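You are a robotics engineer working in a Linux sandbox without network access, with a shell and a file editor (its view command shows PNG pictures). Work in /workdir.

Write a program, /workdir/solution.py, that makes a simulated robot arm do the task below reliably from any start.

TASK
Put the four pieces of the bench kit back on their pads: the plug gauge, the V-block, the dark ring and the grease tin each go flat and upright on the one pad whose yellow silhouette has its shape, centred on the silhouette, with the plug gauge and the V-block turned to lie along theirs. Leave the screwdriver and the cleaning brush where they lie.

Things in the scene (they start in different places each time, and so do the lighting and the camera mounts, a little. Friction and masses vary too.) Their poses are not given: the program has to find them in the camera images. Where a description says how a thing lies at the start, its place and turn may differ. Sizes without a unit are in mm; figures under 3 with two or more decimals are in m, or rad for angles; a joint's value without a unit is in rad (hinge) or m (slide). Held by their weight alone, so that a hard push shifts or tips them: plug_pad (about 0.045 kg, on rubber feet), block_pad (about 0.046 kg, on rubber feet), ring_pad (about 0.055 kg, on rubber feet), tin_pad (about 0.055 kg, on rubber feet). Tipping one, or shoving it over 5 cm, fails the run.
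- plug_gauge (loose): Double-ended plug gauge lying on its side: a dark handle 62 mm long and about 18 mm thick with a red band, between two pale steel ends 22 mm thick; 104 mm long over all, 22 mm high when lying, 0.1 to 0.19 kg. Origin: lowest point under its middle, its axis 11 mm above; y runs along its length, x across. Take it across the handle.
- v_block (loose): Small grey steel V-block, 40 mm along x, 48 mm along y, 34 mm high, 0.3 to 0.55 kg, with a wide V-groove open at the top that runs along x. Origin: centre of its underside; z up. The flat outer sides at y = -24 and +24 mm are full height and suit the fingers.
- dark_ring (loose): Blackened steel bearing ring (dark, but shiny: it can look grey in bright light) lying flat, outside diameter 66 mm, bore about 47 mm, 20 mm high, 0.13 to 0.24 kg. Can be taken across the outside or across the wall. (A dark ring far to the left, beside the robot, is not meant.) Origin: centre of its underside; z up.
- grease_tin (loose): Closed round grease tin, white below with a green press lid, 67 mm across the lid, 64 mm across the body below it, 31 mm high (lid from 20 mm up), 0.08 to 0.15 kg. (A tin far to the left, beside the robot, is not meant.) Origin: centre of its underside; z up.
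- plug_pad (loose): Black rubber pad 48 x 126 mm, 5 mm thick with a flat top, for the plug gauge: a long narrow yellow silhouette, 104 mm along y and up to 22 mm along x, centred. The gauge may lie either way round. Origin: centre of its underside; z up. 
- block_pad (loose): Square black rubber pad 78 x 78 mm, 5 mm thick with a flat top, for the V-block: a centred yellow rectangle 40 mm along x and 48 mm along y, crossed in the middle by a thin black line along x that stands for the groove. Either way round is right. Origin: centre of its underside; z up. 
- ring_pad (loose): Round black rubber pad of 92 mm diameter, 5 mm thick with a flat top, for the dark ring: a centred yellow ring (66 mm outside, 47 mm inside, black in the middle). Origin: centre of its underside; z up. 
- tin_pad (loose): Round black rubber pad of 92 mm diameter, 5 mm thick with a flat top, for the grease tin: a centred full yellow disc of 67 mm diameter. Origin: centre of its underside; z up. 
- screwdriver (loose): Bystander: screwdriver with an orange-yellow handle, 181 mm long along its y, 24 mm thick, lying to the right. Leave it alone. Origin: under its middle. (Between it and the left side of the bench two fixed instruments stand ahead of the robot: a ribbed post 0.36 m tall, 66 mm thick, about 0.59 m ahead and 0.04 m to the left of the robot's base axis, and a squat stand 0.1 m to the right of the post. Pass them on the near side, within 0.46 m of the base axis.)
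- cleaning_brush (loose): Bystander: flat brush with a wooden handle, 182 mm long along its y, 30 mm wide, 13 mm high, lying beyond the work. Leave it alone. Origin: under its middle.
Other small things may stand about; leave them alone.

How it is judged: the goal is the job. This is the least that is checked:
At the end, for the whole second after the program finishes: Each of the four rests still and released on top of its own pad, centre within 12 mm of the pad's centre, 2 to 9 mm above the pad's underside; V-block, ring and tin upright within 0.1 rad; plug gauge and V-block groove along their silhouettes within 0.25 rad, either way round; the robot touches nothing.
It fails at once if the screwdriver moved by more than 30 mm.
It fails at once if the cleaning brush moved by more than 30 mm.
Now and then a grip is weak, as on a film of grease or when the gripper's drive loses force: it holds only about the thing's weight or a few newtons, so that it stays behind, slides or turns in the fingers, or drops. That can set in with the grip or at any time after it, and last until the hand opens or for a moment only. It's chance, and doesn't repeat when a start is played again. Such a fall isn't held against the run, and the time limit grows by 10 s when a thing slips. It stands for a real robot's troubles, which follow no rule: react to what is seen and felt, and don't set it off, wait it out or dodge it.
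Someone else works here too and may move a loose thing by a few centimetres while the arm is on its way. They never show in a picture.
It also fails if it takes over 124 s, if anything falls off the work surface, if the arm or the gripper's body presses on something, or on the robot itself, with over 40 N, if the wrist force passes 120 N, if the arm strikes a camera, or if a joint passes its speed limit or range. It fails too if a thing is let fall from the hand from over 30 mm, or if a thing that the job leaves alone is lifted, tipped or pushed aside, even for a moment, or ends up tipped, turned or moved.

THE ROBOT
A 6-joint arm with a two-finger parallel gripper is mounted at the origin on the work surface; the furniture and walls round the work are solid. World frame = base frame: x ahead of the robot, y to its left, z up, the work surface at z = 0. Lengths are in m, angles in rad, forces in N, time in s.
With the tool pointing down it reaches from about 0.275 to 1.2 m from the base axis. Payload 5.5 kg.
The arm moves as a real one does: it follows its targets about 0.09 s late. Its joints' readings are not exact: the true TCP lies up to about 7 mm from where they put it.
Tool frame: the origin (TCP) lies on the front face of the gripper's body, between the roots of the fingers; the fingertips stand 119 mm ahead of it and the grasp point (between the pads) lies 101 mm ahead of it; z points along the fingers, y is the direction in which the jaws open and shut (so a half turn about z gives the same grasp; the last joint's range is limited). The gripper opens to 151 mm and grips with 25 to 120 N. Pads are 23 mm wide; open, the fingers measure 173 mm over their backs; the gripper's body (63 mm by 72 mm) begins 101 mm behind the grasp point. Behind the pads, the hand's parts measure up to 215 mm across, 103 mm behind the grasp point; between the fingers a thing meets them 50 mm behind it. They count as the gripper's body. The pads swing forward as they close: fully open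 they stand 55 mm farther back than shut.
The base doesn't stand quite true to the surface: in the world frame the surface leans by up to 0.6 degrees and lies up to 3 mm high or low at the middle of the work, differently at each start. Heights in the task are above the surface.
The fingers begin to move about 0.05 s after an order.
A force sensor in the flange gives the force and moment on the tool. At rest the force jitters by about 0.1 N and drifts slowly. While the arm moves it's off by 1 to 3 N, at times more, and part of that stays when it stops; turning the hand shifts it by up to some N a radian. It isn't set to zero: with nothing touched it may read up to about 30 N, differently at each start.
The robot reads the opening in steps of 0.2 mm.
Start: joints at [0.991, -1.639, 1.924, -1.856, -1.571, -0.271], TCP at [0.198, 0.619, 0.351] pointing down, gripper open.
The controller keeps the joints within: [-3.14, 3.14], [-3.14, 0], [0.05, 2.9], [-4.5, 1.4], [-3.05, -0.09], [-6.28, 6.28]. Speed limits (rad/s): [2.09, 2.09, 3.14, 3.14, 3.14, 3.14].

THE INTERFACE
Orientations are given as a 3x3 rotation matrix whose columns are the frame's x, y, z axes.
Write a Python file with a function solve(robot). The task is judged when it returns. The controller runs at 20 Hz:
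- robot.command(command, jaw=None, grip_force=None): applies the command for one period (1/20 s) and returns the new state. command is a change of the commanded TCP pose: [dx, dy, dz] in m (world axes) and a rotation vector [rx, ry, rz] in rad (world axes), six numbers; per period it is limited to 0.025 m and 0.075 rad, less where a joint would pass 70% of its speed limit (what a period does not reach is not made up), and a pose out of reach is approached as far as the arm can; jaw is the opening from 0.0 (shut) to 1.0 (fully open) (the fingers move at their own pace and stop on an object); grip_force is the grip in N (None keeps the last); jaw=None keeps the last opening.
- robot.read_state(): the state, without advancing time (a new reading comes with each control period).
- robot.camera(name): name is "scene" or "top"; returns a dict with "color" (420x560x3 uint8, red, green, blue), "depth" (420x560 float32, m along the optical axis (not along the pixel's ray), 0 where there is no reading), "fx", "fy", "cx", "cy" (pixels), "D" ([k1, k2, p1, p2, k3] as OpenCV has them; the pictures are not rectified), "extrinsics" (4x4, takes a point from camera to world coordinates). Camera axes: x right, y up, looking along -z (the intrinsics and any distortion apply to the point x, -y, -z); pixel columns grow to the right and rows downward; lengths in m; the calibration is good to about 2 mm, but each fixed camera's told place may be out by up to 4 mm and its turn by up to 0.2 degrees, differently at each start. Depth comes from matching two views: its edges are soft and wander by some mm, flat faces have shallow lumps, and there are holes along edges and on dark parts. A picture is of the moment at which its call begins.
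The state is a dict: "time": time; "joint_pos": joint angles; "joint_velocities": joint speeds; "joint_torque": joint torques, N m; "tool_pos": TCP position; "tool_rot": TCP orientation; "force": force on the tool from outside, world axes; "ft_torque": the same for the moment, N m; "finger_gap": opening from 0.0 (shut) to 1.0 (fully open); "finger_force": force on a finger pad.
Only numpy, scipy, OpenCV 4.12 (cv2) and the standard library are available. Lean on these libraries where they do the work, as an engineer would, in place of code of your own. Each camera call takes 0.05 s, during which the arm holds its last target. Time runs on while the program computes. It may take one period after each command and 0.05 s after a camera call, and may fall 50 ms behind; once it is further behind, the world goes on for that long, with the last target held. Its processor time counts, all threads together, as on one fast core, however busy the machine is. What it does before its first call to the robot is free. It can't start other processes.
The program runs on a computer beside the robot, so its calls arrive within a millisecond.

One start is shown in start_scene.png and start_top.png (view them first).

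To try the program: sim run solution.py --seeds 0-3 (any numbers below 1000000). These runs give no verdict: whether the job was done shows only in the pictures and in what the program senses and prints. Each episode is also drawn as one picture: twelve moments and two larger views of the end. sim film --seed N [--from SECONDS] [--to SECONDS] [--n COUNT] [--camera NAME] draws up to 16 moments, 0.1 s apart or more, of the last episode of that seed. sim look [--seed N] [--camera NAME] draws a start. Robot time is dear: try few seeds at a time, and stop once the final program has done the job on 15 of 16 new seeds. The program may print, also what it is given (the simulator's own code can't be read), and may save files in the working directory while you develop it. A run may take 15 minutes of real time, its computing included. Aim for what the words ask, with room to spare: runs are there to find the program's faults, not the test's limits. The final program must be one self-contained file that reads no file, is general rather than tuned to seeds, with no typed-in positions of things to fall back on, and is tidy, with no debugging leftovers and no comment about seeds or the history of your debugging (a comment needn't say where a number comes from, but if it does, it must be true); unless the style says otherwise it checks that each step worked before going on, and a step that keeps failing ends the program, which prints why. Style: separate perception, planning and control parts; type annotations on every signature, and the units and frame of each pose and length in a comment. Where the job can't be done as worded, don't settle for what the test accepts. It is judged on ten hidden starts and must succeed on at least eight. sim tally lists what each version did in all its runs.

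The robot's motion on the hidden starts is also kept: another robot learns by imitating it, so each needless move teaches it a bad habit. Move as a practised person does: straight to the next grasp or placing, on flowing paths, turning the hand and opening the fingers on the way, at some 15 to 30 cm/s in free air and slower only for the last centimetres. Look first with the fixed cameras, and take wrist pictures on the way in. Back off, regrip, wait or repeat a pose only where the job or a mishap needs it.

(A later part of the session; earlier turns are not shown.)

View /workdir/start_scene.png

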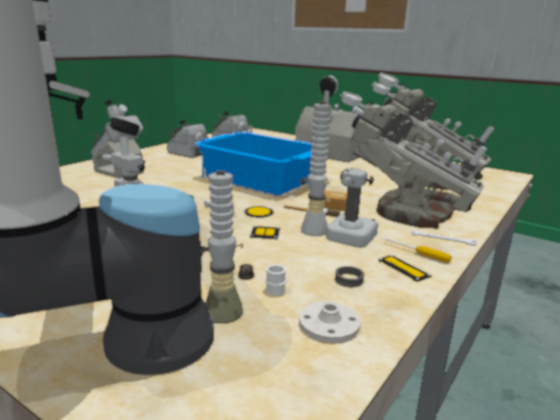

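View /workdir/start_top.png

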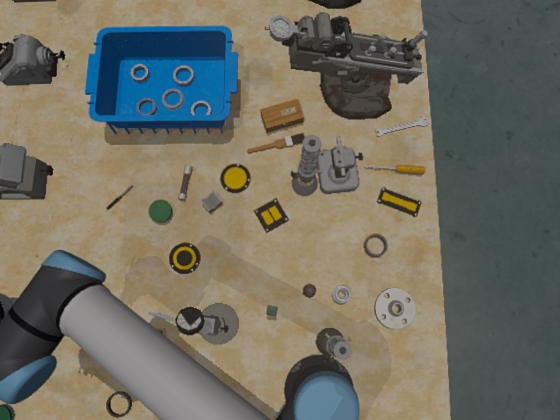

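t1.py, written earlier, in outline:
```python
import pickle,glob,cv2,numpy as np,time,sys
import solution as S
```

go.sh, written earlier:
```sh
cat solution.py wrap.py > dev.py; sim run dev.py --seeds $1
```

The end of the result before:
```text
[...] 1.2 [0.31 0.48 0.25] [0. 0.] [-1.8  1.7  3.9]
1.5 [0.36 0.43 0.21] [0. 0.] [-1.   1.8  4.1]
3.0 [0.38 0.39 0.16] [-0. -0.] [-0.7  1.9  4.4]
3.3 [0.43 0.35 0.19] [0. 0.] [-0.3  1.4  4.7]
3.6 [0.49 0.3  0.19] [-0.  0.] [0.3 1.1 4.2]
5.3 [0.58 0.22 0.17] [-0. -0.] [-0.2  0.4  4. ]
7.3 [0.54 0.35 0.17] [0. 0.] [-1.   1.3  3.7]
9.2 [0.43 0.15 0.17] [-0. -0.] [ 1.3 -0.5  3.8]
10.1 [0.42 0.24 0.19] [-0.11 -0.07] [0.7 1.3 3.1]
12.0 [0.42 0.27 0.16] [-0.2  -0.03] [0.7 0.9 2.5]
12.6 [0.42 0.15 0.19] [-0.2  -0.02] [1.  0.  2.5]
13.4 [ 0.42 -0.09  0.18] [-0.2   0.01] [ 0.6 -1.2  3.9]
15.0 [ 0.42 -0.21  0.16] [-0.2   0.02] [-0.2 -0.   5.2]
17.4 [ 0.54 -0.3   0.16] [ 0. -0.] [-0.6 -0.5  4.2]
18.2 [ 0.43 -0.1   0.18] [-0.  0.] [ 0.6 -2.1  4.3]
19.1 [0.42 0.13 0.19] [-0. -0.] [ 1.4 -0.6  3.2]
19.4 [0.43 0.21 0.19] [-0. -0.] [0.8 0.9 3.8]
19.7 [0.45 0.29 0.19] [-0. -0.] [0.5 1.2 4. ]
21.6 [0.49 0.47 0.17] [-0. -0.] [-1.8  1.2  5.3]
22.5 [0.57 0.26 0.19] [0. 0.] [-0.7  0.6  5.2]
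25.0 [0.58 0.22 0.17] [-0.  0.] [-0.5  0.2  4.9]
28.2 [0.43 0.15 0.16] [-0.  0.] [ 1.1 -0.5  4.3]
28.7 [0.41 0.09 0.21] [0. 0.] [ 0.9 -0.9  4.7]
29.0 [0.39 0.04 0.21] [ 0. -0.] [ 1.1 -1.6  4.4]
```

```bash
cd /workdir; rm -rf logs; sh go.sh 3-8; python3 an.py
```

View /workdir/a.png

```text
seed 3: ran (29.42 s, 0.17 s of it while the program computed)
  peaks (forces smoothed over 0.04 s; joint_speed as a share of its limit): {'wrist_N': 41.33, 'joint_speed': 0.5}; upsets: ['plug_gauge was moved 25 mm at 1.6 s']
  printed:
      4.7 s: set the dark ring down
     10.3 s: set the plug gauge down
     15.2 s: set the grease tin down
     21.6 s: set the V-block down
     26.8 s: set the plug gauge down
     28.0 s: the plug gauge is on its pad, 3.3 mm and 0.02 rad off
     28.0 s: the V-block is on its pad, 1.8 mm and 0.02 rad off
     28.0 s: the dark ring is on its pad, 3.0 mm and 0.00 rad off
     28.0 s: the grease tin is on its pad, 1.0 mm and 0.00 rad off
    offset [0.0018 0.0015 0.005 ] 25 pics 34
    logs/8685760.pkl
seed 4: ran (23.99 s, 0.24 s of it while the program computed)
  peaks (forces smoothed over 0.04 s; joint_speed as a share of its limit): {'wrist_N': 37.96, 'joint_speed': 0.52}
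  printed:
      5.7 s: set the grease tin down
     10.7 s: set the dark ring down
     16.3 s: set the plug gauge down
     21.3 s: set the V-block down
     22.5 s: the plug gauge is on its pad, 5.9 mm and 0.01 rad off
     22.5 s: the V-block is on its pad, 1.6 mm and 0.09 rad off
     22.5 s: the dark ring is on its pad, 3.8 mm and 0.00 rad off
     22.5 s: the grease tin is on its pad, 4.3 mm and 0.00 rad off
    offset [0.0041 0.0015 0.0073] 25 pics 30
    logs/8666521.pkl
seed 5: ran (28.13 s, 0.23 s of it while the program computed)
  peaks (forces smoothed over 0.04 s; joint_speed as a share of its limit): {'wrist_N': 22.53, 'joint_speed': 0.39}
  printed:
      5.4 s: set the dark ring down
     10.4 s: set the V-block down
     16.9 s: set the plug gauge down
     21.0 s: set the grease tin down
     25.5 s: set the plug gauge down
     26.7 s: the plug gauge is on its pad, 3.1 mm and 0.01 rad off
     26.7 s: the V-block is on its pad, 3.2 mm and 0.02 rad off
     26.7 s: the dark ring is on its pad, 5.2 mm and 0.00 rad off
     26.7 s: the grease tin is on its pad, 0.4 mm and 0.00 rad off
    offset [0.0031 0.0016 0.0055] 30 pics 34
    logs/8677314.pkl
seed 6: stopped at 26.77 s: the arm or the gripper's body pressed on something with over 40 N (gripper body on column_stand_c16) (26.77 s, 0.23 s of it while the program computed)
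  peaks (forces smoothed over 0.04 s; joint_speed as a share of its limit): {'wrist_N': 72.99, 'joint_speed': 0.5}
  printed:
      6.7 s: set the grease tin down
     12.4 s: set the V-block down
     16.8 s: set the grease tin down
     21.5 s: set the dark ring down
     25.9 s: set the plug gauge down
    offset [0.0037 0.0027 0.0012] 26 pics 32
seed 7: ran (25.47 s, 0.17 s of it while the program computed)
  peaks (forces smoothed over 0.04 s; joint_speed as a share of its limit): {'wrist_N': 27.62, 'joint_speed': 0.53}
  printed:
      5.8 s: set the V-block down
     11.4 s: set the dark ring down
     16.6 s: set the plug gauge down
     22.8 s: set the grease tin down
     24.1 s: the plug gauge is on its pad, 5.7 mm and 0.01 rad off
     24.1 s: the V-block is on its pad, 1.2 mm and 0.02 rad off
     24.1 s: the dark ring is on its pad, 4.2 mm and 0.00 rad off
     24.1 s: the grease tin is on its pad, 5.7 mm and 0.00 rad off
    offset [ 0.0033 -0.0007  0.0013] 23 pics 33
    logs/8737516.pkl
seed 8: ran (23.98 s, 0.33 s of it while the program computed)
  peaks (forces smoothed over 0.04 s; joint_speed as a share of its limit): {'wrist_N': 73.83, 'joint_speed': 0.53}; upsets: ['plug_gauge was moved 16 mm at 1.7 s']
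  printed:
      2.1 s: the plug gauge has been moved
      6.2 s: set the plug gauge down
     11.3 s: set the V-block down
     16.8 s: set the dark ring down
     21.3 s: set the grease tin down
     22.5 s: the plug gauge is on its pad, 1.6 mm and 0.03 rad off
     22.5 s: the V-block is on its pad, 1.9 mm and 0.00 rad off
     22.5 s: the dark ring is on its pad, 1.4 mm and 0.00 rad off
     22.5 s: the grease tin is on its pad, 4.1 mm and 0.00 rad off
    offset [0.004  0.0033 0.0012] 25 pics 29
    logs/8757656.pkl
seed 3 drawn, picture: /workdir/pics/film_36_3.png
seed 4 drawn, picture: /workdir/pics/film_36_4.png
seed 5 drawn, picture: /workdir/pics/film_36_5.png
seed 6 drawn, picture: /workdir/pics/film_36_6.png
seed 7 drawn, picture: /workdir/pics/film_36_7.png
seed 8 drawn, picture: /workdir/pics/film_36_8.png
6 run
8666521 3 t6 [ 0.38  0.34 -0.26  0.  ] e [-3.2  2.9] j -3.8 t 2.0 dyaw 0.00 off [4.6 1.4 7.1] [4.7 1.2 7.8]
8666521 2 t11 [ 0.42 -0.   -0.26  0.  ] e [-1.8 -3.2] j -0.9 t -3.6 dyaw 0.00 off [ 6.6 -0.6  7.4] [ 7. -2.  7.]
8666521 0 t16 [ 0.51  0.33 -2.84  0.  ] e [ 0.9 -5.8] j 0.9 t 5.8 dyaw 0.01 off [ 7.3 -2.1  6.8] [ 7.1 -0.7  7.4]
8666521 1 t21 [ 0.45  0.49 -2.12  0.1 ] e [ 0.  -1.6] j 1.3 t 0.9 dyaw -0.09 off [6.2 0.1 7.9] [5.7 0.6 8.1]
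8677314 2 t5 [ 0.48 -0.02 -0.52  0.  ] e [-2.2  5.4] j -4.6 t 3.5 dyaw 0.00 off [2.  3.  5.2] [4.  1.3 5.5]
8677314 1 t10 [0.43 0.11 0.92 0.  ] e [ 1.2 -2.9] j -1.6 t -2.8 dyaw -0.02 off [4.3 0.4 5.4] [ 4.3 -1.1  5.3]
8677314 0 t17 [ 0.49  0.32 -1.23  0.  ] e [ 0.6 -4. ] j 4.0 t -0.8 dyaw 0.03 off [ 4.6 -1.3  5.2] [ 4.5 -0.9  5.5]
8677314 3 t21 [ 0.64  0.27 -1.31  0.  ] e [-0.4 -0.2] j 0.1 t -0.4 dyaw 0.00 off [4.3 0.1 5.5] [3.8 0.8 5.6]
8677314 0 t25 [ 0.5   0.32 -1.23  0.  ] e [3.  0.5] j 0.6 t 3.0 dyaw 0.01 off [3.1 1.  5.7] [3.1 1.  5.7]
8685760 2 t5 [ 0.46  0.25 -0.26  0.  ] e [-0.7  2.9] j -1.5 t 2.6 dyaw 0.00 off [1.8 3.2 6.4] [2.1 3.3 6.6]
8685760 0 t10 [ 0.43 -0.07 -0.58  0.  ] e [2.2 3. ] j 0.1 t 3.7 dyaw -0.01 off [2.2 2.7 6.7] [2.4 2.1 6.3]
8685760 3 t15 [0.55 0.44 0.   0.  ] e [-0.8 -0.6] j -0.8 t -0.6 dyaw 0.00 off [2.4 1.3 5.7] [2.1 1.8 6.1]
8685760 1 t21 [ 0.31 -0.3  -0.28 -0.5 ] e [-0.1  1.8] j -0.6 t 1.7 dyaw -0.02 off [1.8 2.2 6.2] [2.6 3.1 5. ]
8685760 0 t27 [ 0.43 -0.07 -0.58  0.  ] e [-3.  -1.5] j -1.7 t -2.9 dyaw -0.02 off [2.9 2.3 4.7] [2.9 2.3 4.7]
8737516 1 t6 [0.49 0.32 1.81 0.  ] e [0.7 1.3] j 1.1 t -1.0 dyaw -0.01 off [3.6 3.1 2.2] [4.2 2.7 2. ]
8737516 2 t11 [ 0.54 -0.22  1.31  0.  ] e [3.7 2.1] j 2.9 t -3.0 dyaw 0.00 off [4.3 2.4 1.8] [4.4 0.  1.5]
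8737516 0 t16 [ 0.51  0.19 -0.8   0.  ] e [-1.7 -5.5] j 2.7 t -5.0 dyaw 0.01 off [ 3.2 -1.   1.5] [ 4.2 -1.1  1.5]
8737516 3 t23 [ 0.35 -0.3  -0.79 -0.4 ] e [4.1 3.9] j 0.1 t 5.7 dyaw 0.00 off [ 4.2 -0.   1.5] [ 4.1 -0.2  1.3]
8757656 0 t6 [ 0.56  0.38 -2.73  0.  ] e [ 0.1 -1.6] j 0.6 t 1.5 dyaw 0.03 off [3.5 2.9 0.9] [4.  3.1 0.8]
8757656 1 t11 [ 0.43 -0.05 -1.9   0.  ] e [-0.4  1.9] j -1.7 t -1.0 dyaw 0.00 off [3.8 3.2 1.1] [4.6 0.9 0.9]
8757656 2 t17 [ 0.66  0.14 -1.83  0.  ] e [ 1.4 -0.2] j -0.2 t 1.4 dyaw 0.00 off [4.6 0.2 1.1] [4.6 0.6 1.8]
8757656 3 t21 [ 0.38  0.41 -1.83  0.  ] e [ 3.  -2.7] j 1.9 t 3.6 dyaw 0.00 off [4.  1.1 1.8] [4.5 2.2 1.4]
rms 2.5557169632484005
[0] [-1.905] 2.064428548463139
[0, 1] [-1.906  0.084] 2.060708799697254
[0, 1, 2] [-0.181  0.198 -4.373] 2.0190484279328964
[0, 1, 2, 3, 4] [-6.621  0.164  4.282  4.315 -0.633] 1.9184890892631645
```

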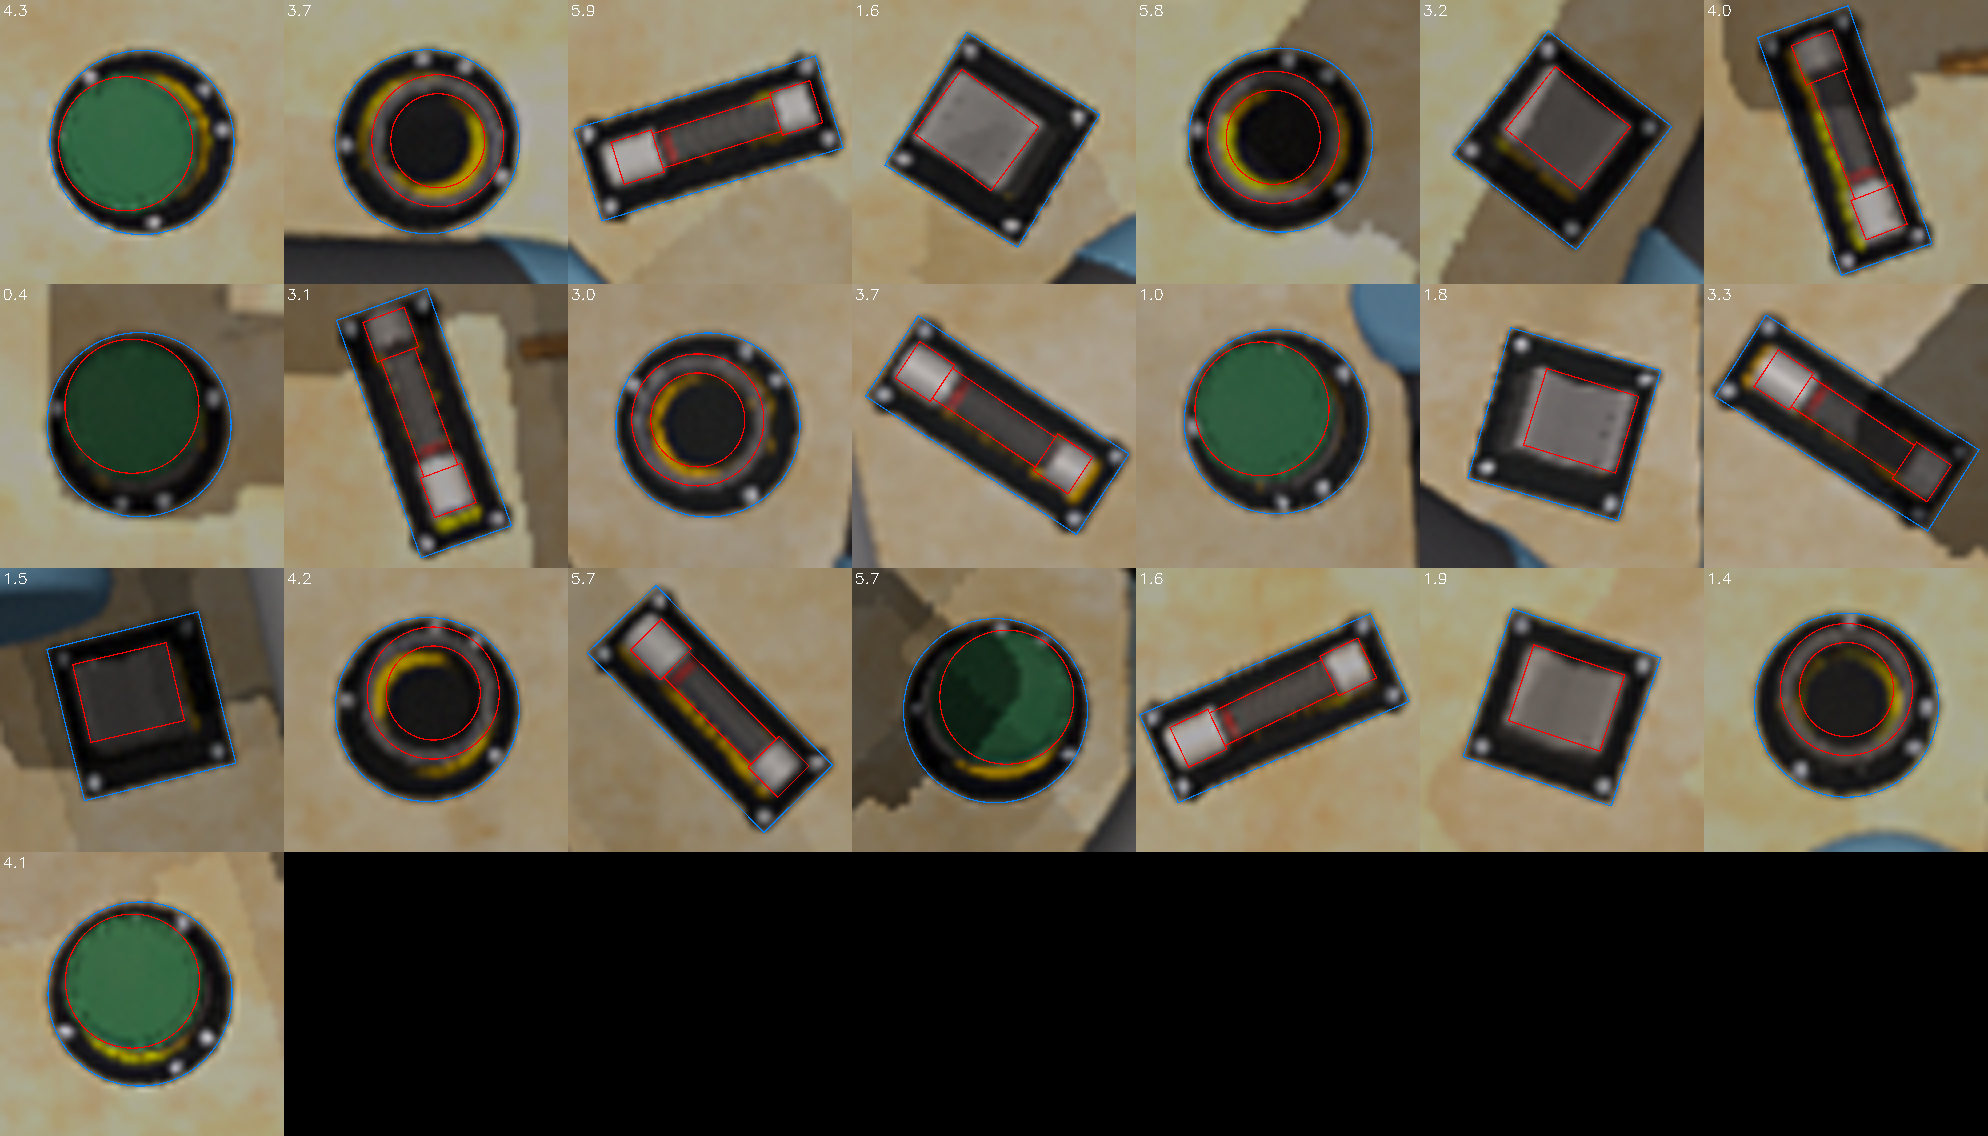

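```bash
cd /workdir; sim film --seed 6 --from 25.6 --to 26.8 --n 8 --camera top; cat > t4.py <<'E'
from t1 import *
ims=[];prof=[]
for f in sorted(glob.glob('cap/*.pkl')):
    d=pickle.load(open(f,'rb'));sc=S.Scene(d['top'][0],d['s']);g=sc.pieces[0];cam=sc.camera
    im=cv2.remap(d['top'][0]['color'],*cam.lookup,cv2.INTER_CUBIC)
    c=g.xy+.011*(g.xy-cam.eye[:2])/cam.eye[2]
    for yaw in(g.yaw,g.yaw+np.pi):
        x,y=np.meshgrid(np.arange(-.02,.0201,.0005),np.arange(-.07,.0701,.0005),indexing='ij')
        X=c[0]+np.cos(yaw)*x-np.sin(yaw)*y;Y=c[1]+np.sin(yaw)*x+np.cos(yaw)*y
        o=cv2.remap(im,((Y-S.MAP_ORIGIN[1])/.002).astype('f'),((X-S.MAP_ORIGIN[0])/.002).astype('f'),cv2.INTER_CUBIC)
        n=(o[32:49].astype(float).mean(0)+8)/(cam.bench_colour+8);r=np.log(n[:,0]/n[:,1])
        if r.argmax()<140:break
    ims.append(o[...,::-1]);prof.append(np.c_[np.log(n[:,1]),r,np.log(n[:,2]/np.sqrt(n[:,0]*n[:,1]))]);print((r.argmax()-140)/2,r.max().round(2),end='; ')
P=np.mean(prof,0);print()
for i in range(0,281,4):print((i-140)/2,P[i].round(2),end=' | ')
cv2.imwrite('a.png',np.vstack([np.hstack(ims[i:i+4]) for i in range(0,16,4)]))
E
python3 t4.py; ls -t pics | head -2
```

View /workdir/a.png

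View /workdir/pics/film_36_6.png

```text
picture: /workdir/pics/part_0_6.png
-16.0 0.82; -23.5 0.88; -24.0 0.72; -24.5 0.82; -20.5 0.99; -20.5 0.89; -22.0 0.5; -19.5 0.82; -19.5 0.68; -24.0 0.73; -20.5 0.83; -20.5 0.74; -23.5 0.81; -27.0 0.71; -21.0 0.52; -16.5 0.52; 
-70.0 [-0.02  0.    0.01] | -68.0 [-0.02  0.    0.01] | -66.0 [-0.01  0.    0.01] | -64.0 [-0.01 -0.    0.01] | -62.0 [-0.01 -0.    0.01] | -60.0 [-0.01 -0.    0.01] | -58.0 [-0.03 -0.    0.02] | -56.0 [-0.09 -0.01  0.05] | -54.0 [-0.16 -0.02  0.12] | -52.0 [-0.17 -0.05  0.21] | -50.0 [-0.07 -0.06  0.24] | -48.0 [ 0.02 -0.06  0.24] | -46.0 [ 0.05 -0.06  0.23] | -44.0 [ 0.05 -0.06  0.23] | -42.0 [ 0.05 -0.06  0.23] | -40.0 [ 0.04 -0.06  0.23] | -38.0 [ 0.05 -0.06  0.23] | -36.0 [ 0.05 -0.06  0.23] | -34.0 [ 0.04 -0.06  0.23] | -32.0 [ 0.01 -0.07  0.23] | -30.0 [-0.09 -0.05  0.23] | -28.0 [-0.27 -0.    0.2 ] | -26.0 [-0.49  0.14  0.13] | -24.0 [-0.73  0.31  0.04] | -22.0 [-0.9   0.43 -0.03] | -20.0 [-0.93  0.38 -0.01] | -18.0 [-0.87  0.21  0.08] | -16.0 [-0.81  0.07  0.15] | -14.0 [-0.78 -0.02  0.2 ] | -12.0 [-0.77 -0.05  0.21] | -10.0 [-0.79 -0.05  0.21] | -8.0 [-0.79 -0.05  0.21] | -6.0 [-0.78 -0.04  0.21] | -4.0 [-0.78 -0.05  0.21] | -2.0 [-0.78 -0.04  0.21] | 0.0 [-0.79 -0.04  0.21] | 2.0 [-0.79 -0.04  0.21] | 4.0 [-0.78 -0.04  0.21] | 6.0 [-0.78 -0.04  0.21] | 8.0 [-0.78 -0.04  0.21] | 10.0 [-0.78 -0.04  0.21] | 12.0 [-0.77 -0.04  0.21] | 14.0 [-0.76 -0.04  0.21] | 16.0 [-0.76 -0.05  0.21] | 18.0 [-0.76 -0.05  0.21] | 20.0 [-0.76 -0.05  0.21] | 22.0 [-0.76 -0.04  0.21] | 24.0 [-0.76 -0.04  0.22] | 26.0 [-0.76 -0.04  0.22] | 28.0 [-0.76 -0.04  0.21] | 30.0 [-0.73 -0.03  0.21] | 32.0 [-0.63 -0.02  0.2 ] | 34.0 [-0.49 -0.02  0.2 ] | 36.0 [-0.29 -0.03  0.21] | 38.0 [-0.14 -0.04  0.22] | 40.0 [-0.04 -0.05  0.23] | 42.0 [ 0.02 -0.06  0.23] | 44.0 [ 0.04 -0.06  0.23] | 46.0 [ 0.03 -0.06  0.24] | 48.0 [-0.05 -0.07  0.24] | 50.0 [-0.17 -0.06  0.23] | 52.0 [-0.23 -0.04  0.17] | 54.0 [-0.17 -0.01  0.08] | 56.0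 [-0.1  -0.    0.02] | 58.0 [-0.06 -0.    0.01] | 60.0 [-0.06 -0.    0.  ] | 62.0 [-0.06 -0.    0.01] | 64.0 [-0.05 -0.    0.01] | 66.0 [-0.04 -0.01  0.01] | 68.0 [-0.02 -0.01  0.02] | 70.0 [-0.   -0.01  0.02] | part_0_6.png
film_36_8.png
```

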